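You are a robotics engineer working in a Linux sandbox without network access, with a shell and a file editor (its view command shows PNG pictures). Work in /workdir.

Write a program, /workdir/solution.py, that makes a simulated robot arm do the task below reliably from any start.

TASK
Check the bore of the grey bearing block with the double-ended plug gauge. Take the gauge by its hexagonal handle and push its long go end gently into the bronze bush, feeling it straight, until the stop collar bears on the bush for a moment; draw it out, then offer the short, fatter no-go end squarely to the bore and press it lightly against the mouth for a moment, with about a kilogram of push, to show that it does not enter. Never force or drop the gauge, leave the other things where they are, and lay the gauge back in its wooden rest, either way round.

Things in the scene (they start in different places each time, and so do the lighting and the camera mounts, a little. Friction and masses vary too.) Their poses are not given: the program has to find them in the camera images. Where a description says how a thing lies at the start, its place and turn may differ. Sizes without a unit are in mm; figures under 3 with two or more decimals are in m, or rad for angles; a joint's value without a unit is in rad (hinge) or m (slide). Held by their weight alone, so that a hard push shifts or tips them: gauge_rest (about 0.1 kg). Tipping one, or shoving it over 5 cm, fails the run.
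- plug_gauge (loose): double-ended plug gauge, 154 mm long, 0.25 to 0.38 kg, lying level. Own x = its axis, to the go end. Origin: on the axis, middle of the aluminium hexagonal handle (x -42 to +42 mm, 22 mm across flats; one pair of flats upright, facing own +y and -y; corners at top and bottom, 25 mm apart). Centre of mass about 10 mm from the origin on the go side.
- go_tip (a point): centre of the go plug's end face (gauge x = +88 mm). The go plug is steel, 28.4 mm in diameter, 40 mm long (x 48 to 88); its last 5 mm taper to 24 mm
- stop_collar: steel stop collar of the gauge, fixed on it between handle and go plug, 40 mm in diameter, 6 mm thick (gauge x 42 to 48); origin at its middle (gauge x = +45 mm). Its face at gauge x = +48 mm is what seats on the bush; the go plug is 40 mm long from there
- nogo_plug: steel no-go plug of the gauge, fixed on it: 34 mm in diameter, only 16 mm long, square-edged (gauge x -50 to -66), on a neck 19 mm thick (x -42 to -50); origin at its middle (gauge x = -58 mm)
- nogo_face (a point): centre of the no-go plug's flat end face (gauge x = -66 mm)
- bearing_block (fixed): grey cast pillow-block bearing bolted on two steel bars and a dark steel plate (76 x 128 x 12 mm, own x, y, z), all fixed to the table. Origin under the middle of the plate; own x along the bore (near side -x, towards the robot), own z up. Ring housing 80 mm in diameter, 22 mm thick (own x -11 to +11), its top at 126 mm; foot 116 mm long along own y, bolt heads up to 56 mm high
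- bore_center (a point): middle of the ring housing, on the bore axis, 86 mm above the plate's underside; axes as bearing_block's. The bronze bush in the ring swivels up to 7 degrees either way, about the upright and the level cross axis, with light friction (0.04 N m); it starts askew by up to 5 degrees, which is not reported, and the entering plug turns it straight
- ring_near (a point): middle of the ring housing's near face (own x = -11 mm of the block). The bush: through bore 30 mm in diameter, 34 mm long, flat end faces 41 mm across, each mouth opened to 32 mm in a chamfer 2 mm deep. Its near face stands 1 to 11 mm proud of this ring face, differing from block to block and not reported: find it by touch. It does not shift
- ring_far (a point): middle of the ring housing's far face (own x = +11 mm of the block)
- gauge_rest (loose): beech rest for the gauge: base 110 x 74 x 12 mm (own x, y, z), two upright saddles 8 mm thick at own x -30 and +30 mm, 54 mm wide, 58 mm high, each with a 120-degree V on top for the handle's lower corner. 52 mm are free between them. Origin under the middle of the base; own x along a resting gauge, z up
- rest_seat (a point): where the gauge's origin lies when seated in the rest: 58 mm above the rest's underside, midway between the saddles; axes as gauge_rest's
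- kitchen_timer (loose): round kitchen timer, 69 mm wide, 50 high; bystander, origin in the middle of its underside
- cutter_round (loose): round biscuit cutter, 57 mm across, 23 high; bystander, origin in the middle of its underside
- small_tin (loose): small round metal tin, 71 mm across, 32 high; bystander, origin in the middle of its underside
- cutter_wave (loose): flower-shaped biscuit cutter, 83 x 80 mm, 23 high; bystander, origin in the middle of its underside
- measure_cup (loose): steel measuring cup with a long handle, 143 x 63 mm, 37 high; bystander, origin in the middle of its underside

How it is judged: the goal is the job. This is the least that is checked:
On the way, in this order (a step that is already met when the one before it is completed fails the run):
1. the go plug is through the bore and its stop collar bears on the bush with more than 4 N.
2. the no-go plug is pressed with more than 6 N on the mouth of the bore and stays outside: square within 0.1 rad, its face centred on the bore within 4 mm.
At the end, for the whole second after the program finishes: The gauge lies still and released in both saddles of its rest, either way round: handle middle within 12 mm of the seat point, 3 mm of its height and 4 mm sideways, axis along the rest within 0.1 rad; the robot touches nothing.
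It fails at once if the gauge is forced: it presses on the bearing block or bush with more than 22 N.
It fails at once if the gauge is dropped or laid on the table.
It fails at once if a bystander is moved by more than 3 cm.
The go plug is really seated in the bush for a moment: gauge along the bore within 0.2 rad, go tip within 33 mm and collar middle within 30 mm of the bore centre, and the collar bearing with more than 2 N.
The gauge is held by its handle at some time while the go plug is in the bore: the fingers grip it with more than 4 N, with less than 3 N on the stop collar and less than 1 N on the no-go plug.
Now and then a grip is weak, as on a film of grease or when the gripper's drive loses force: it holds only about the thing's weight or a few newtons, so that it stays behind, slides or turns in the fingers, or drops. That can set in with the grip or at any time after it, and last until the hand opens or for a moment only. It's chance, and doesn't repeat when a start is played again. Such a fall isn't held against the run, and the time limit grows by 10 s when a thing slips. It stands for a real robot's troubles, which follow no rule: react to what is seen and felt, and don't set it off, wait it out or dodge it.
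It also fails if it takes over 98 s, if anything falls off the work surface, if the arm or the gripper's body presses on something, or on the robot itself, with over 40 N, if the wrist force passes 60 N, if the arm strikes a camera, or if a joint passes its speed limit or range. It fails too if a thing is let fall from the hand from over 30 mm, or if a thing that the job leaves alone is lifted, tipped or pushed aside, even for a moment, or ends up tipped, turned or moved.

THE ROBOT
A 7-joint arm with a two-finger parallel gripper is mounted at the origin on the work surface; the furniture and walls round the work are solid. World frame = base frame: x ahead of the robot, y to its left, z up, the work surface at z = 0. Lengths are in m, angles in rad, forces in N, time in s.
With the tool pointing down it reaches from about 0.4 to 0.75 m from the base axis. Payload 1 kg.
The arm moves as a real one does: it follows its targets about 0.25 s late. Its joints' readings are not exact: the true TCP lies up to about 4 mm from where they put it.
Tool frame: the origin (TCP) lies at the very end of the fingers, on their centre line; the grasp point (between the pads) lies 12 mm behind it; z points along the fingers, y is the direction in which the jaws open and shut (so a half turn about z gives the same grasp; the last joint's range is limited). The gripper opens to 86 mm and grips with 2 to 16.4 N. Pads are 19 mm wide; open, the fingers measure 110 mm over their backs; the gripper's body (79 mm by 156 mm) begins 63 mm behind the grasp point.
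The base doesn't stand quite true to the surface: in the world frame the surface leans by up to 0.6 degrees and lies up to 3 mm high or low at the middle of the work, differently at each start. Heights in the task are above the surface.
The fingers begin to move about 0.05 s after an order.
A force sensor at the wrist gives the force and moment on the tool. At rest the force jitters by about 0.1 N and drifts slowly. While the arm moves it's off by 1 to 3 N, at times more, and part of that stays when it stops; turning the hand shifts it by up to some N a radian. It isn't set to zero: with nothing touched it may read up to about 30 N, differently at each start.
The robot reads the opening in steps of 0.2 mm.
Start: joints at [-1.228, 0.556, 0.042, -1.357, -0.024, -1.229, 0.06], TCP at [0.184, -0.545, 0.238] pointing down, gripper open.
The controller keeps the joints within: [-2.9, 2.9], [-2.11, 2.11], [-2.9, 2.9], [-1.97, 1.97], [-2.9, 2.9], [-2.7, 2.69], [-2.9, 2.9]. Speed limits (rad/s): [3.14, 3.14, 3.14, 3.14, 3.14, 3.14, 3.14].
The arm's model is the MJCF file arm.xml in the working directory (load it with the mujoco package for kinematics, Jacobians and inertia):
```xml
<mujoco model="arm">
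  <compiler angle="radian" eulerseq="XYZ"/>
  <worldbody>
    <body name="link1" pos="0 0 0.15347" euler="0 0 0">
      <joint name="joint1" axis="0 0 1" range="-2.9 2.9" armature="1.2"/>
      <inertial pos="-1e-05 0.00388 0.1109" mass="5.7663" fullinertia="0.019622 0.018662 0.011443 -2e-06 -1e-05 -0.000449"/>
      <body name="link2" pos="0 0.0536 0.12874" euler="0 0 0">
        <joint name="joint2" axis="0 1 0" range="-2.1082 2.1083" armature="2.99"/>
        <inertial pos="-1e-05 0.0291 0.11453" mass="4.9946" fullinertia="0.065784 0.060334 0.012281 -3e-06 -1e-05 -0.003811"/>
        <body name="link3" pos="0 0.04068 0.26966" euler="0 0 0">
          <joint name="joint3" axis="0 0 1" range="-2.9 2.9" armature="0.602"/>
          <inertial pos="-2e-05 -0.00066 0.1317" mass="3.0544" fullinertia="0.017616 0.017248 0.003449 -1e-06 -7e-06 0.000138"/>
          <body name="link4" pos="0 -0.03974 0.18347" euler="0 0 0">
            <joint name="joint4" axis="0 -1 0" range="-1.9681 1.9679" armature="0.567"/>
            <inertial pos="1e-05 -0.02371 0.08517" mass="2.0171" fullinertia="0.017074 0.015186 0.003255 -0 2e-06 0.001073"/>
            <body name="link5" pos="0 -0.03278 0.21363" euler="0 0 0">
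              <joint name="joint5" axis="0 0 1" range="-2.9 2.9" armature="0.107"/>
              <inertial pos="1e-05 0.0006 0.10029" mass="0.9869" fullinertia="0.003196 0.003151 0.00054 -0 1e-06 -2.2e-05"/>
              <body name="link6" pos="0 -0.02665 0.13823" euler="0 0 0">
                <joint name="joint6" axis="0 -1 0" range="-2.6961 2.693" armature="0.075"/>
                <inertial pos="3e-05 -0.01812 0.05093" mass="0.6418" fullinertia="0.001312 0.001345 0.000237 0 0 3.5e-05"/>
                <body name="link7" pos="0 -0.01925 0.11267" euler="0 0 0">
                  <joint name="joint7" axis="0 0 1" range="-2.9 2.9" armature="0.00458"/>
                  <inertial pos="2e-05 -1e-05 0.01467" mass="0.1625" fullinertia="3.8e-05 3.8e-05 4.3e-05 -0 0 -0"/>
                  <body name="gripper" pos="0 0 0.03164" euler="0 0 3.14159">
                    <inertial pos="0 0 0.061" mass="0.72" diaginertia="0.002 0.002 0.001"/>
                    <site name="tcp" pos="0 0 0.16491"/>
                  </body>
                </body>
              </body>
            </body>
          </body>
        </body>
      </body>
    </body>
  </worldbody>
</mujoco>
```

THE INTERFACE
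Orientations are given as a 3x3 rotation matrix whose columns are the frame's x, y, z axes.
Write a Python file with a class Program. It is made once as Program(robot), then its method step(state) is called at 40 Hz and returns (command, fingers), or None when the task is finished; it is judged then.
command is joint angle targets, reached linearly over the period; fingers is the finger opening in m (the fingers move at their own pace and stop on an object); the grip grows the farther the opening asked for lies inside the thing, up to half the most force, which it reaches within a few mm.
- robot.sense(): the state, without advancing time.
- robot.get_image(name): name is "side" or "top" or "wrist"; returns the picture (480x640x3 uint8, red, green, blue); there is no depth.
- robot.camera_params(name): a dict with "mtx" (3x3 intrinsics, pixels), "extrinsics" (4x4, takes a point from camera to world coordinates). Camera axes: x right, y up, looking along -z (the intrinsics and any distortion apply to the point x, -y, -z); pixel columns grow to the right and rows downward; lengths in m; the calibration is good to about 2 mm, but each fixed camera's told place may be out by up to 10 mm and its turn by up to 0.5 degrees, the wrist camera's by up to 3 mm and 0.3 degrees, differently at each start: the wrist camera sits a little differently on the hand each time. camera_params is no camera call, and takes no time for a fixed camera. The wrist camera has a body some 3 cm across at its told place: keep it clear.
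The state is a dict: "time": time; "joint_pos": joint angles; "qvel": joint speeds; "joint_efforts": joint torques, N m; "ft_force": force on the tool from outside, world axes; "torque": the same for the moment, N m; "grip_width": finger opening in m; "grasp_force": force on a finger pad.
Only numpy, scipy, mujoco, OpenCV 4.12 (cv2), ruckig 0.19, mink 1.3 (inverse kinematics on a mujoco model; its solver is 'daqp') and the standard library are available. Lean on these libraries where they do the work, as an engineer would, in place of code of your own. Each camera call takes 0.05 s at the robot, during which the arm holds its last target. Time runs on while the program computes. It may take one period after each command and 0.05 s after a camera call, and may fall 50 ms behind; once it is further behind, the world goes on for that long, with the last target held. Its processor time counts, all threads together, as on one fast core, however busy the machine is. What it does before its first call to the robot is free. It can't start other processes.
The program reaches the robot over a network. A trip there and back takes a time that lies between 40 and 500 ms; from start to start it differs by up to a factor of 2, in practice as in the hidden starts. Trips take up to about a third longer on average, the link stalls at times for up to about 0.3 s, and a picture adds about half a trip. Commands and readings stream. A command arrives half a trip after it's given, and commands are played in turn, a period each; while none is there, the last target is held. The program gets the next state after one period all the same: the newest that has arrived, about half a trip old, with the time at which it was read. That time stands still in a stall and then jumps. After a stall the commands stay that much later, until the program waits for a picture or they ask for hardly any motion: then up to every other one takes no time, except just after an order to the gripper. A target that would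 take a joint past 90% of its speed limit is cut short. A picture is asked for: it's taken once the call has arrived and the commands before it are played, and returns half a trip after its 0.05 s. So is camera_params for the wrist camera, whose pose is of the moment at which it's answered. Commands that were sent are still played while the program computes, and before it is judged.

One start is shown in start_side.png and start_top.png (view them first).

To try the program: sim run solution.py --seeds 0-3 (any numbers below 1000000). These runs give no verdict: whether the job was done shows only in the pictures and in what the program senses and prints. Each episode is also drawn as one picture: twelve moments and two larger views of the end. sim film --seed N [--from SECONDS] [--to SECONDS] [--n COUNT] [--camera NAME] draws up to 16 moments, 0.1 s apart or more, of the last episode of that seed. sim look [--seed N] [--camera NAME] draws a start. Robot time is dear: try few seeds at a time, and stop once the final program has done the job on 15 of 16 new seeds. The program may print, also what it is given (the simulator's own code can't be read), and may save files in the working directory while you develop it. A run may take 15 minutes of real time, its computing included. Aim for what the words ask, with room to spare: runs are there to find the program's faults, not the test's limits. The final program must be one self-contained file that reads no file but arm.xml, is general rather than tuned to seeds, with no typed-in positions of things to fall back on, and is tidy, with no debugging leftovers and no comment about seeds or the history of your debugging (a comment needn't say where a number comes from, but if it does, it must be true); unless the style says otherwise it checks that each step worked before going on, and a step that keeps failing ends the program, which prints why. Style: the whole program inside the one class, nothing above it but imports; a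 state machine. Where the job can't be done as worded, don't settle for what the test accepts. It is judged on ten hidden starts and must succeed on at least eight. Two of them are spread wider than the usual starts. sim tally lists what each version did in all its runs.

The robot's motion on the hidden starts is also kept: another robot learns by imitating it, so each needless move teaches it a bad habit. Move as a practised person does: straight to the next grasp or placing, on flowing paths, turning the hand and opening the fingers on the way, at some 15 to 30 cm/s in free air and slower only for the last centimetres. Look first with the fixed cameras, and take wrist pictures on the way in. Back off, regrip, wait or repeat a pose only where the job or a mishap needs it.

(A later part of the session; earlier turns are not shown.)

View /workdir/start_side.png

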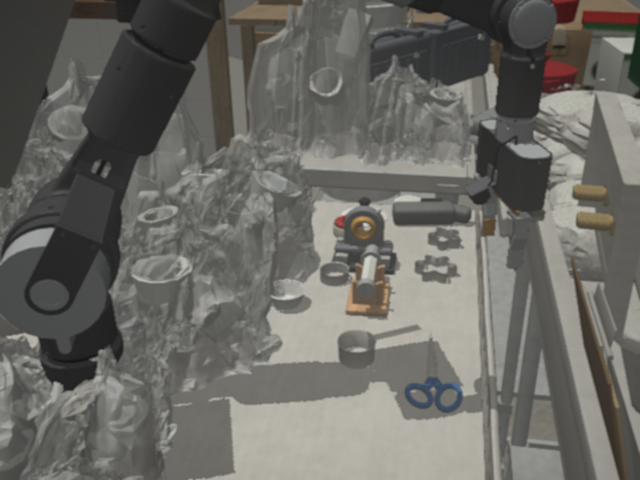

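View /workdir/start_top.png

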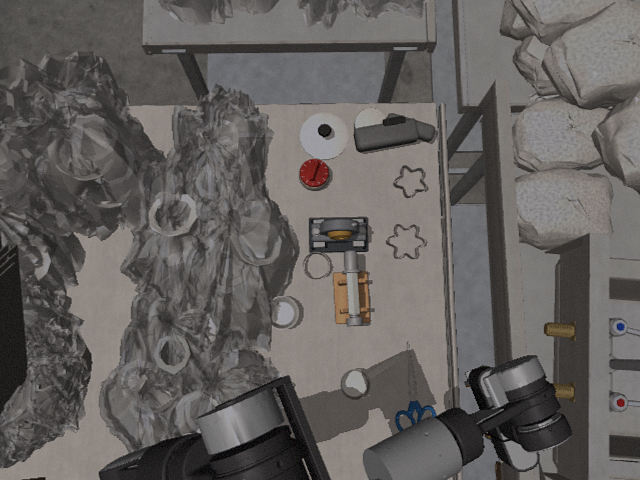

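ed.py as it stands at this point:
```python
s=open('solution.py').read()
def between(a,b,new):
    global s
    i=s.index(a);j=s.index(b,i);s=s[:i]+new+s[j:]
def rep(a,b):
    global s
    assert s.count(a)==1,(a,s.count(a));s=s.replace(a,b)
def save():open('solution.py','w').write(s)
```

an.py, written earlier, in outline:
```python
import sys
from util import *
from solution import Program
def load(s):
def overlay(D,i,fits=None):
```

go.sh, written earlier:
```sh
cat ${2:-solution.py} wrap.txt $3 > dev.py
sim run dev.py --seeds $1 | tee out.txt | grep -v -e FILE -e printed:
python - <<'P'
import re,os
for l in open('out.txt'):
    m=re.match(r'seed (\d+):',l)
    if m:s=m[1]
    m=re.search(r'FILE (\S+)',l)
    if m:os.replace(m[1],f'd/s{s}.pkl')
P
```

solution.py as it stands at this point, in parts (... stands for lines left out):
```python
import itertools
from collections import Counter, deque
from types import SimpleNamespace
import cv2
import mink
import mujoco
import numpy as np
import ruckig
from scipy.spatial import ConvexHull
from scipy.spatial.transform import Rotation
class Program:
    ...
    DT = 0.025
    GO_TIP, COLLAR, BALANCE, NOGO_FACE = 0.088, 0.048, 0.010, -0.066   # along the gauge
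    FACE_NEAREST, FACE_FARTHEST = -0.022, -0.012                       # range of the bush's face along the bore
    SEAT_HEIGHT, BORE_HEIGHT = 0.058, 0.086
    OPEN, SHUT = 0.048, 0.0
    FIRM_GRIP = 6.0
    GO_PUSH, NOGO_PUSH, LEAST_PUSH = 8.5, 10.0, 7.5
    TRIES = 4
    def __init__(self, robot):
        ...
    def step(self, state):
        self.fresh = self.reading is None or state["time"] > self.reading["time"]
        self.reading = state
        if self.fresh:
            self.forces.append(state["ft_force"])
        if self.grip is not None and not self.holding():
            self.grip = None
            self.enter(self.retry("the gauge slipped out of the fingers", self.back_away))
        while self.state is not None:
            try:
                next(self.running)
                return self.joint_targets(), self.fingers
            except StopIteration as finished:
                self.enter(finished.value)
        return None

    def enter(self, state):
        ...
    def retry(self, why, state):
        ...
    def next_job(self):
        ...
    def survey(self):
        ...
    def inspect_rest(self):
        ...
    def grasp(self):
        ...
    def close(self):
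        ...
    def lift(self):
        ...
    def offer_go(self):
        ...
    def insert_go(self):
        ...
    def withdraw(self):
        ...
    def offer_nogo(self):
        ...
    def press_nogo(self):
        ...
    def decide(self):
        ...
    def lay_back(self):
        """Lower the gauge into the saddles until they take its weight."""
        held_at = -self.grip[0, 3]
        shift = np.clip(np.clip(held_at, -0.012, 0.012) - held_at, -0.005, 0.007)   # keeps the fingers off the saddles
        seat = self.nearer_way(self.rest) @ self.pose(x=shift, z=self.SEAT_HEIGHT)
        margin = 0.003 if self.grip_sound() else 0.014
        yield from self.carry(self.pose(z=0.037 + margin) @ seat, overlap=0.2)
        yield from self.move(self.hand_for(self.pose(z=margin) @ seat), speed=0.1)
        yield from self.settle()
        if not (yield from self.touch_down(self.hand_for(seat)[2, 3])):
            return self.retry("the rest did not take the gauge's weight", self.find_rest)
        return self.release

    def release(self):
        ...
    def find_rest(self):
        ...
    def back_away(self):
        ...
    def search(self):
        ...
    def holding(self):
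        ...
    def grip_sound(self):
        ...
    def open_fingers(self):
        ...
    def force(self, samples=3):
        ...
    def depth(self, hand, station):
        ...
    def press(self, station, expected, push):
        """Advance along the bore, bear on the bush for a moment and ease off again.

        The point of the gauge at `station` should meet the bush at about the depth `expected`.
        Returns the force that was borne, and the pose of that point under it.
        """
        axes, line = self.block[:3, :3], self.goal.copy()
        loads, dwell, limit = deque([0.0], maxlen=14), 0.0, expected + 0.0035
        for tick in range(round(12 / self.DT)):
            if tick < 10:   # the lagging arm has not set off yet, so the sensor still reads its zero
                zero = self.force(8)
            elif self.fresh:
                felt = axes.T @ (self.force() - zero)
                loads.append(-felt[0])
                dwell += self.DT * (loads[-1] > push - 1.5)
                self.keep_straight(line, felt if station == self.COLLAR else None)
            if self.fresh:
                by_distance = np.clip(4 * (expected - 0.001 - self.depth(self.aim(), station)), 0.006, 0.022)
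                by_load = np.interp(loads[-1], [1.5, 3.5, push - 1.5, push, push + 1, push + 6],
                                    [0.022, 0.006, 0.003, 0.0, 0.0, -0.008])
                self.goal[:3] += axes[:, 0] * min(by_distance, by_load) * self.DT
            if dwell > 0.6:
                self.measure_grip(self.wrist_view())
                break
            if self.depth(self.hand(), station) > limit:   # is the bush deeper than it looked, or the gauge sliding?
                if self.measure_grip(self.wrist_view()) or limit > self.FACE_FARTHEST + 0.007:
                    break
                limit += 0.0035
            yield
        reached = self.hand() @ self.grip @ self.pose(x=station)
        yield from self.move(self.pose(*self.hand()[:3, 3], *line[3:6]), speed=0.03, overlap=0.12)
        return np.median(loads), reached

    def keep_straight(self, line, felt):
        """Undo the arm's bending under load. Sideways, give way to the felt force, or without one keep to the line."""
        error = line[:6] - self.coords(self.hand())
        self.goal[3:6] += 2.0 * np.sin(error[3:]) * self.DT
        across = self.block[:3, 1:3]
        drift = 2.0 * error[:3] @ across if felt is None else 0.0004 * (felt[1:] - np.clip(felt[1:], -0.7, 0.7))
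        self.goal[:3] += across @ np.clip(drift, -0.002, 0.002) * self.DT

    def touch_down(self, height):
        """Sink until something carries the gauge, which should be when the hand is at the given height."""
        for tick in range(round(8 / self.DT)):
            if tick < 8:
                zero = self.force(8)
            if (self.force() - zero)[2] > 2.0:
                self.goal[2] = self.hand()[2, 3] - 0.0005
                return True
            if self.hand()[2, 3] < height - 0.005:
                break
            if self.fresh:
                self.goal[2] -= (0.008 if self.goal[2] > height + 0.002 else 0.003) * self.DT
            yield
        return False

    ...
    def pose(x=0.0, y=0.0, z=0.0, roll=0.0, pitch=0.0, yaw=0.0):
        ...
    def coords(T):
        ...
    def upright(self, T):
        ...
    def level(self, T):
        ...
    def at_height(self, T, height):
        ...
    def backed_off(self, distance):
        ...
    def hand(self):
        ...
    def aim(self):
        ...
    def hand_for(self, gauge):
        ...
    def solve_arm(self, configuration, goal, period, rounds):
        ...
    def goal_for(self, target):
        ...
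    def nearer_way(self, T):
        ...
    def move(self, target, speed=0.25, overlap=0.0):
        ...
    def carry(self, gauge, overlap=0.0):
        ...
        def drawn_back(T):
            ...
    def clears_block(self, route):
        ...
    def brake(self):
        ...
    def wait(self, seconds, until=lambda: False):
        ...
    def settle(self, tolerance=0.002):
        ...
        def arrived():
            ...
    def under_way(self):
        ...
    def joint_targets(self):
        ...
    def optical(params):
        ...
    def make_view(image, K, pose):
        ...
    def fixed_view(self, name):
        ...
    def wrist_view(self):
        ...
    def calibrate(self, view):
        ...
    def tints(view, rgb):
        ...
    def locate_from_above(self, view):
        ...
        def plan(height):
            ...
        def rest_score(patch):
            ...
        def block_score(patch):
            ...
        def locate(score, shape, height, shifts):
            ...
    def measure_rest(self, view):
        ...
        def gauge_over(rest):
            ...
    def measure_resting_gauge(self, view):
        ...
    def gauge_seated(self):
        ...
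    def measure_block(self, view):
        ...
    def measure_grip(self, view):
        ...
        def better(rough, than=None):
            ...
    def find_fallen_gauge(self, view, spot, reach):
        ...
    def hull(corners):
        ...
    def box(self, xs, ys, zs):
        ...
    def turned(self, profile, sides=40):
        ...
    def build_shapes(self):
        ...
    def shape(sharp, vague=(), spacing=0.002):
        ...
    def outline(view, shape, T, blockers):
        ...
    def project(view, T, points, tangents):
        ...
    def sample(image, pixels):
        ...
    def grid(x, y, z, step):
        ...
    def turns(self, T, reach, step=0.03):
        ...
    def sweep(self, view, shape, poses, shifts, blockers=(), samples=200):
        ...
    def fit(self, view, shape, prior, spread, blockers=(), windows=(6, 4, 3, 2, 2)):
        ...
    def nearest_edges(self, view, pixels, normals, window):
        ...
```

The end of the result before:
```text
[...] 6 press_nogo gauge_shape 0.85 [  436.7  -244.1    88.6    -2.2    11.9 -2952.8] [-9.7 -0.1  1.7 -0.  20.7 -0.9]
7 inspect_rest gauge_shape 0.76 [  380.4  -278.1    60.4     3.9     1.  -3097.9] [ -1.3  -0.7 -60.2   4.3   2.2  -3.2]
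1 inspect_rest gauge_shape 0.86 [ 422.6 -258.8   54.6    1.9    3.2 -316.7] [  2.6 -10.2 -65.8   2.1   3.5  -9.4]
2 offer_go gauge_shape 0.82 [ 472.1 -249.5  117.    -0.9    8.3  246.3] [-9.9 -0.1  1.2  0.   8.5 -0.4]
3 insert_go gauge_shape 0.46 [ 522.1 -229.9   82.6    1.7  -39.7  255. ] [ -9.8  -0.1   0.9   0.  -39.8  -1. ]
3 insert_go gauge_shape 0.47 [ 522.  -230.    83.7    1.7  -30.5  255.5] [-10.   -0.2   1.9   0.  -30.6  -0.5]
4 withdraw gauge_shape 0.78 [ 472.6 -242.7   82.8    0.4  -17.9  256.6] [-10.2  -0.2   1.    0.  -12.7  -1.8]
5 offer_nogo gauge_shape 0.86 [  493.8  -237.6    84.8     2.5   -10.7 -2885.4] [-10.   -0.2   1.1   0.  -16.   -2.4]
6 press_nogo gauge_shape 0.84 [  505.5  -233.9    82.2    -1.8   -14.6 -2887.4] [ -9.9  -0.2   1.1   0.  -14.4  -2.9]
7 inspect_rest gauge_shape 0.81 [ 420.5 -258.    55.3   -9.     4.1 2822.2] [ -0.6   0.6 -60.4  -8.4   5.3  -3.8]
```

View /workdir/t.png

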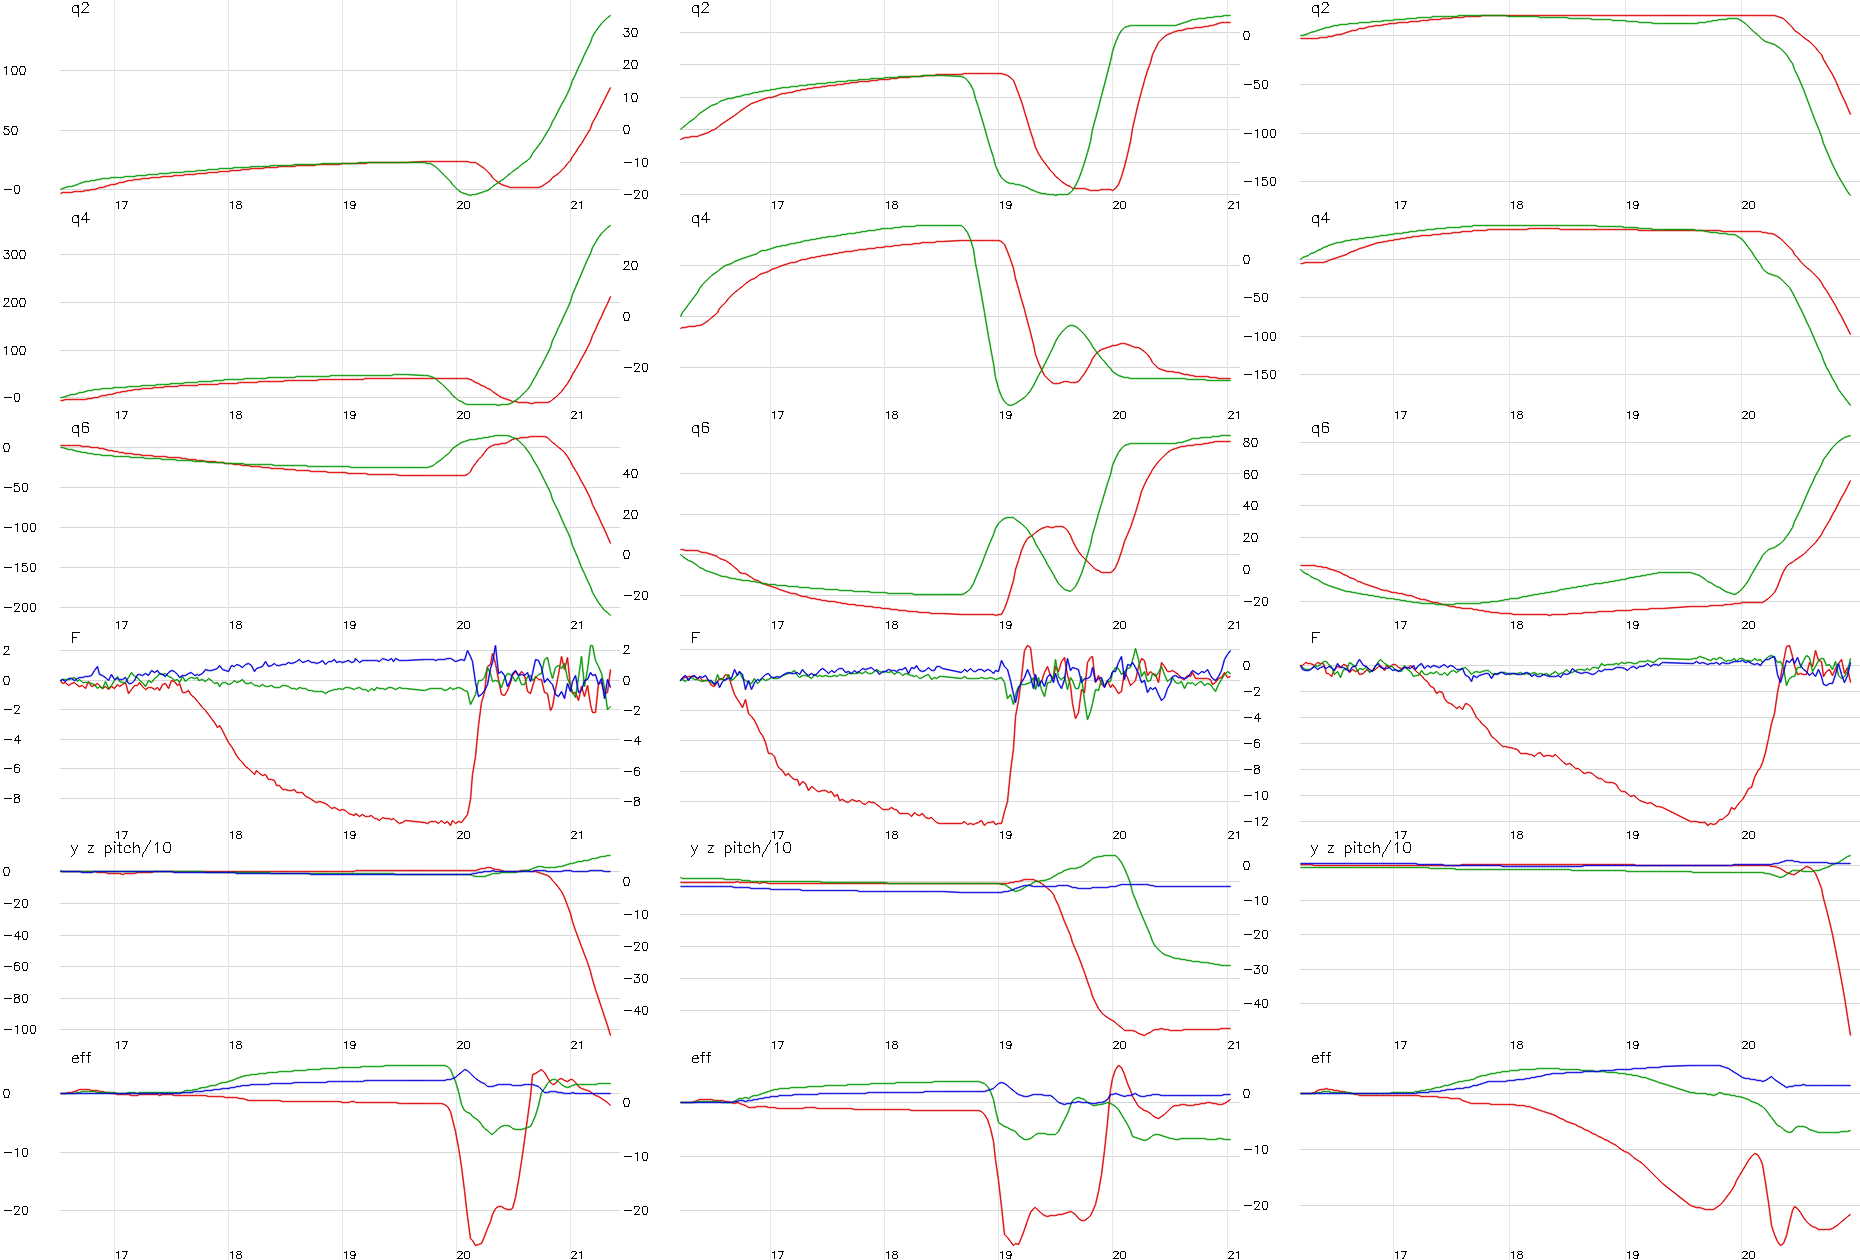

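```bash
cd /workdir; cat > e4.py <<'E'
from ed import *
between('            elif self.fresh:\n                felt','            if dwell > 0.6','''            if self.fresh:
                felt = axes.T @ (self.force() - zero)
                loads.append(-felt[0])
                dwell += self.DT * (loads[-1] > push - 1.5)
                self.feed(felt, push, expected - self.depth(self.aim(), station), guided=station == self.COLLAR)
''')
between('    def keep_straight','    def touch_down','''    def feed(self, felt, push, to_go, guided):
        """One period's advance: slower near the bush and under load, giving way sideways if the bore guides."""
        by_distance = np.clip(4 * (to_go - 0.001), 0.006, 0.022)
        by_load = np.interp(-felt[0], [1.5, 3.5, push - 1.5, push, push + 1, push + 6], [0.022, 0.006, 0.003, 0, 0, -0.008])
        advance = min(by_distance, by_load) * self.DT
        give = guided * np.clip(0.0004 * (felt[1:] - np.clip(felt[1:], -0.7, 0.7)), -0.002, 0.002) * self.DT
        self.goal[:3] += self.block[:3, :3] @ np.r_[advance, give]
        if to_go < 0:   # from here the advance only bends the arm, which would sink and tilt the plug
            self.goal[2] += self.BEND_SINK * advance
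            self.goal[4] -= self.BEND_TILT * advance * (self.aim()[:3, 0] @ self.block[:3, 0])

''')
rep("    TRIES = 4\n","    BEND_SINK, BEND_TILT = 0.22, 2.2                                   # per metre that a blocked push bends the arm\n    TRIES = 4\n")
rep("margin = 0.003 if","margin = 0.004 if")
rep("self.goal[2] > height + 0.002","self.goal[2] > height + 0.003")
save()
E
python e4.py; bash go.sh 100-107
```

```text
seed 100: ran (40.46 s, 1.64 s of it while the program computed)
  peaks (forces smoothed over 0.04 s; joint_speed as a share of its limit): {'wrist_N': 10.35, 'joint_speed': 0.55}
    2.9 s: the gauge is not in its rest
    10.6 s: the gauge is loose or has shifted in the fingers
      dbg down -1.7
      dbg exp -16.0 borne 8.2 [-16.2   0.5   0.1   0.   -2.7  -0.8] grip [-10.4  -0.2  -4.6]
    The go end enters: its collar bore on the bush with 8.2 N.
      dbg exp -16.2 borne 9.7 [ -15.9   -0.3   -0.1   -1.8   -0.3 3140.3] grip [-10.5   0.2  -0.3]
    The no-go end stays out under 9.7 N.
      dbg down 0.3
    The gauge is back in its rest.
seed 101: ran (37.28 s, 1.43 s of it while the program computed)
  peaks (forces smoothed over 0.04 s; joint_speed as a share of its limit): {'wrist_N': 10.02, 'joint_speed': 0.59}
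    3.1 s: the gauge is not in its rest
    9.7 s: the fingers missed the handle
      dbg exp -13.0 borne 8.3 [-13.4  -0.1   0.5   4.5  -3.2  -3.4] grip [-10.   -0.5  -1.8]
    The go end enters: its collar bore on the bush with 8.3 N.
      dbg exp -13.4 borne 9.7 [ -12.4   -0.4   -0.6   -6.2   -5.2 3137.7] grip [-10.   -1.1 -13.2]
    The no-go end stays out under 9.7 N.
      dbg down -0.1
    The gauge is back in its rest.
seed 102: ran (33.22 s, 0.15 s of it while the program computed)
  peaks (forces smoothed over 0.04 s; joint_speed as a share of its limit): {'wrist_N': 43.38, 'joint_speed': 0.57}
      dbg exp -13.4 borne 8.2 [-13.1   0.   -0.1   2.6  -0.6  -2. ] grip [-9.9 -0.2 -4.2]
    The go end enters: its collar bore on the bush with 8.2 N.
      dbg exp -13.1 borne 9.5 [ -13.2   -0.1   -0.1   -5.    -1.1 3137.3] grip [-9.9  0.5 -6.6]
    The no-go end stays out under 9.5 N.
      dbg down 1.6
    24.1 s: the gauge lies badly in its rest
    30.0 s: the fingers missed the handle
    The gauge is back in its rest.
seed 103: ran (26.32 s, 0.2 s of it while the program computed)
  peaks (forces smoothed over 0.04 s; joint_speed as a share of its limit): {'wrist_N': 10.84, 'joint_speed': 0.58}
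      dbg exp -18.9 borne 8.4 [-19.5  -0.1   0.4   4.    1.6  -2.1] grip [-10.1   0.3   4.4]
    The go end enters: its collar bore on the bush with 8.4 N.
      dbg exp -19.5 borne 9.5 [ -18.5   -0.1    0.5   -7.    -2.9 3138.2] grip [-10.    0.9  -3. ]
    The no-go end stays out under 9.5 N.
      dbg down 2.2
    The gauge is back in its rest.
seed 104: ran (26.07 s, 0.15 s of it while the program computed)
  peaks (forces smoothed over 0.04 s; joint_speed as a share of its limit): {'wrist_N': 10.72, 'joint_speed': 0.58}
      dbg exp -14.6 borne 8.4 [-14.8  -0.    0.1   2.6   3.2  -1.9] grip [-10.    0.3   4.7]
    The go end enters: its collar bore on the bush with 8.4 N.
      dbg exp -14.8 borne 9.7 [ -14.6    0.    -0.5   -5.5   -3.2 3137.6] grip [-10.    0.8   3.4]
    The no-go end stays out under 9.7 N.
      dbg down 1.3
    The gauge is back in its rest.
seed 105: ran (27.34 s, 0.34 s of it while the program computed)
  peaks (forces smoothed over 0.04 s; joint_speed as a share of its limit): {'wrist_N': 10.57, 'joint_speed': 0.58}
      dbg exp -18.4 borne 8.1 [-18.8  -0.5  -0.1   0.8   3.9  -0.1] grip [-10.1   0.1  -2.2]
    The go end enters: its collar bore on the bush with 8.1 N.
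      dbg exp -18.8 borne 9.6 [ -18.6   -0.6   -0.5   -3.8   -2.5 3136.8] grip [-10.1   0.6  -1.5]
    The no-go end stays out under 9.6 N.
      dbg down 1.1
    The gauge is back in its rest.
seed 106: ran (25.75 s, 0.26 s of it while the program computed)
  peaks (forces smoothed over 0.04 s; joint_speed as a share of its limit): {'wrist_N': 10.77, 'joint_speed': 0.57}
      dbg exp -18.2 borne 8.4 [-19.6   0.1  -0.8   6.3   5.2  -2.3] grip [-10.   -0.1   2.8]
    The go end enters: its collar bore on the bush with 8.4 N.
      dbg exp -19.6 borne 9.5 [ -18.9   -0.3    0.1   -6.5   -2.8 3137.3] grip [-10.    0.6  -4.2]
    The no-go end stays out under 9.5 N.
      dbg down 2.9
    The gauge is back in its rest.
seed 107: ran (25.98 s, 0.15 s of it while the program computed)
  peaks (forces smoothed over 0.04 s; joint_speed as a share of its limit): {'wrist_N': 10.66, 'joint_speed': 0.58}
      dbg exp -17.7 borne 8.2 [-18.3  -0.1   0.4   3.5   1.7  -2.4] grip [-10.2   0.3   3.1]
    The go end enters: its collar bore on the bush with 8.2 N.
      dbg exp -18.3 borne 9.4 [ -17.9    0.2   -0.7   -6.7   -7.7 3138.1] grip [-10.2   0.4  -9.1]
    The no-go end stays out under 9.4 N.
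      dbg down 1.1
    The gauge is back in its rest.
seed 100 drawn, picture: /workdir/pics/film_21_100.png
seed 101 drawn, picture: /workdir/pics/film_21_101.png
seed 102 drawn, picture: /workdir/pics/film_21_102.png
seed 103 drawn, picture: /workdir/pics/film_21_103.png
seed 104 drawn, picture: /workdir/pics/film_21_104.png
seed 105 drawn, picture: /workdir/pics/film_21_105.png
seed 106 drawn, picture: /workdir/pics/film_21_106.png
seed 107 drawn, picture: /workdir/pics/film_21_107.png
8 run
```

```bash
cd /workdir; for s in 100 101 102; do echo $s; python an.py $s | grep inspect; done;  for s in 103 104 105 106 107; do python an.py $s | grep inspect | cut -c1-36 | paste -s; done; python -c "
from an import *
O=[]
for s in (100,101,102):
    D=load(s);I=[i for i,v in enumerate(D['views']) if v['state'] in('inspect_rest',)]
    O+=[overlay(D,i)[40:440,120:440] for i in I[:3]]+[D['views'][I[s==102]]['im'][40:440,120:440,::-1]]
cv2.imwrite('s.png',cv2.resize(tile(O,4),None,fx=1.5,fy=1.5))"
```

View /workdir/s.png

```text
100
1 inspect_rest pads 0.83 [ 443.6 -268.2  121.2   -0.4    0.1  241.7] [-2.7  1.5  0.8 -0.3  0.   0. ]
1 inspect_rest rest_shape 0.77 [ 448.1 -256.2    0.6   -5.1    4.6  231.6] [   4.6   12.2 -119.8   -4.9    4.5  -10.1]
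1 inspect_rest gauge_shape 0.49 [  447.5  -256.     59.3     5.1    -3.7 -2911.7] [   4.    12.5  -61.1    4.9   -3.6 3129.8]
5 inspect_rest rest_shape 0.78 [ 446.5 -255.5    0.8   -4.3    6.1  189.9] [  -1.     1.  -119.    -4.6    4.8  -41.6]
5 inspect_rest gauge_shape 0.84 [ 447.6 -254.8   58.4   -4.2    9.   184.8] [  0.1   1.4 -61.4  -4.5   7.7 -46.7]
11 inspect_rest rest_shape 0.88 [  445.7  -255.      0.     -2.8    -8.  -2958.9] [  -0.2   -0.6 -120.1   -2.4   -6.7   -7.1]
11 inspect_rest gauge_shape 0.80 [  447.   -255.     58.6    -2.7    -7.6 -2962.6] [ -1.3  -0.4 -61.5  -2.3  -6.3 -10.8]
101
1 inspect_rest pads 0.71 [ 437.3 -205.9  121.6    0.1    0.5  -83.7] [-2.3  1.1  1.5  0.1  0.   0.2]
1 inspect_rest rest_shape 0.50 [ 437.4 -205.8   -0.4   -1.9   -2.3  -87.8] [  -2.2    1.3 -120.5   -1.9   -2.7   -3.9]
1 inspect_rest gauge_shape 0.44 [ 440.6 -206.    57.1   -1.8    0.4  -92.6] [  1.    1.3 -63.   -1.8  -0.   -8.7]
4 inspect_rest rest_shape 0.51 [ 440.1 -208.9   -0.7   -1.9   -2.2  -92.3] [   3.7   -3.  -120.1   -1.2   -4.3   -7.6]
4 inspect_rest gauge_shape 0.56 [ 443.2 -209.2   57.4   -1.8   -1.   -95.4] [  6.7  -3.1 -62.   -1.1  -3.1 -10.7]
10 inspect_rest rest_shape 0.61 [ 440.5 -209.    -3.1    1.4    6.5 3056.2] [  -1.1    0.4 -121.8    2.1    7.5    7.3]
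10 inspect_rest gauge_shape 0.77 [ 440.1 -209.    55.7    1.4    6.5 3051.3] [ -0.6   0.3 -63.    2.    7.6   2.5]
102
1 inspect_rest pads 0.91 [ 387.9 -337.4  117.9   -0.6   -0.3   40.4] [-0.   1.8 -2.6 -0.2  0.   0.3]
1 inspect_rest rest_shape 0.78 [ 371.9 -345.6   -1.3   -1.2    2.2   28.4] [ -16.4   -5.8 -121.7   -0.8    2.6  -11.6]
1 inspect_rest gauge_shape 0.89 [ 376.  -345.5   56.6   -1.2    5.3   27. ] [-12.3  -5.8 -63.9  -0.8   5.6 -13.1]
7 inspect_rest rest_shape 0.86 [  371.2  -344.1    -1.3    -7.6    -3.7 -3107.5] [  -0.    -1.2 -119.3   -6.5   -2.9    6.6]
7 inspect_rest gauge_shape 0.53 [ 396.6 -344.1   56.9    7.5    3.    24.3] [ -25.3   -0.6  -61.1    6.5    2.2 3138.3]
8 inspect_rest rest_shape 0.84 [ 371.1 -344.7   -1.6    3.8    3.6   36.5] [  -1.    -0.5 -120.7    4.     3.9    1.5]
8 inspect_rest gauge_shape 0.93 [  372.   -344.6    56.6    -3.9    -5.3 -3106.4] [   -0.1    -0.5   -62.5    -4.1    -5.7 -3141.4]
1 inspect_rest pads 0.74 [ 443.8 -24	1 inspect_rest rest_shape 0.86 [ 442	1 inspect_rest gauge_shape 0.78 [ 44	7 inspect_rest rest_shape 0.89 [  44	7 inspect_rest gauge_shape 0.66 [  4
1 inspect_rest pads 0.82 [ 392.4 -38	1 inspect_rest rest_shape 0.94 [ 402	1 inspect_rest gauge_shape 0.76 [ 40	7 inspect_rest rest_shape 0.78 [ 401	7 inspect_rest gauge_shape 0.72 [ 40
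1 inspect_rest pads 0.74 [ 516.2 -26	1 inspect_rest rest_shape 0.83 [ 505	1 inspect_rest gauge_shape 0.79 [ 50	7 inspect_rest rest_shape 0.82 [  50	7 inspect_rest gauge_shape 0.69 [  5
1 inspect_rest pads 0.77 [ 443.4 -38	1 inspect_rest rest_shape 0.84 [ 445	1 inspect_rest gauge_shape 0.70 [ 44	7 inspect_rest rest_shape 0.88 [ 445	7 inspect_rest gauge_shape 0.71 [ 44
1 inspect_rest pads 0.76 [ 420.5 -27	1 inspect_rest rest_shape 0.86 [ 420	1 inspect_rest gauge_shape 0.83 [ 41	7 inspect_rest rest_shape 0.88 [ 419	7 inspect_rest gauge_shape 0.81 [ 42
```

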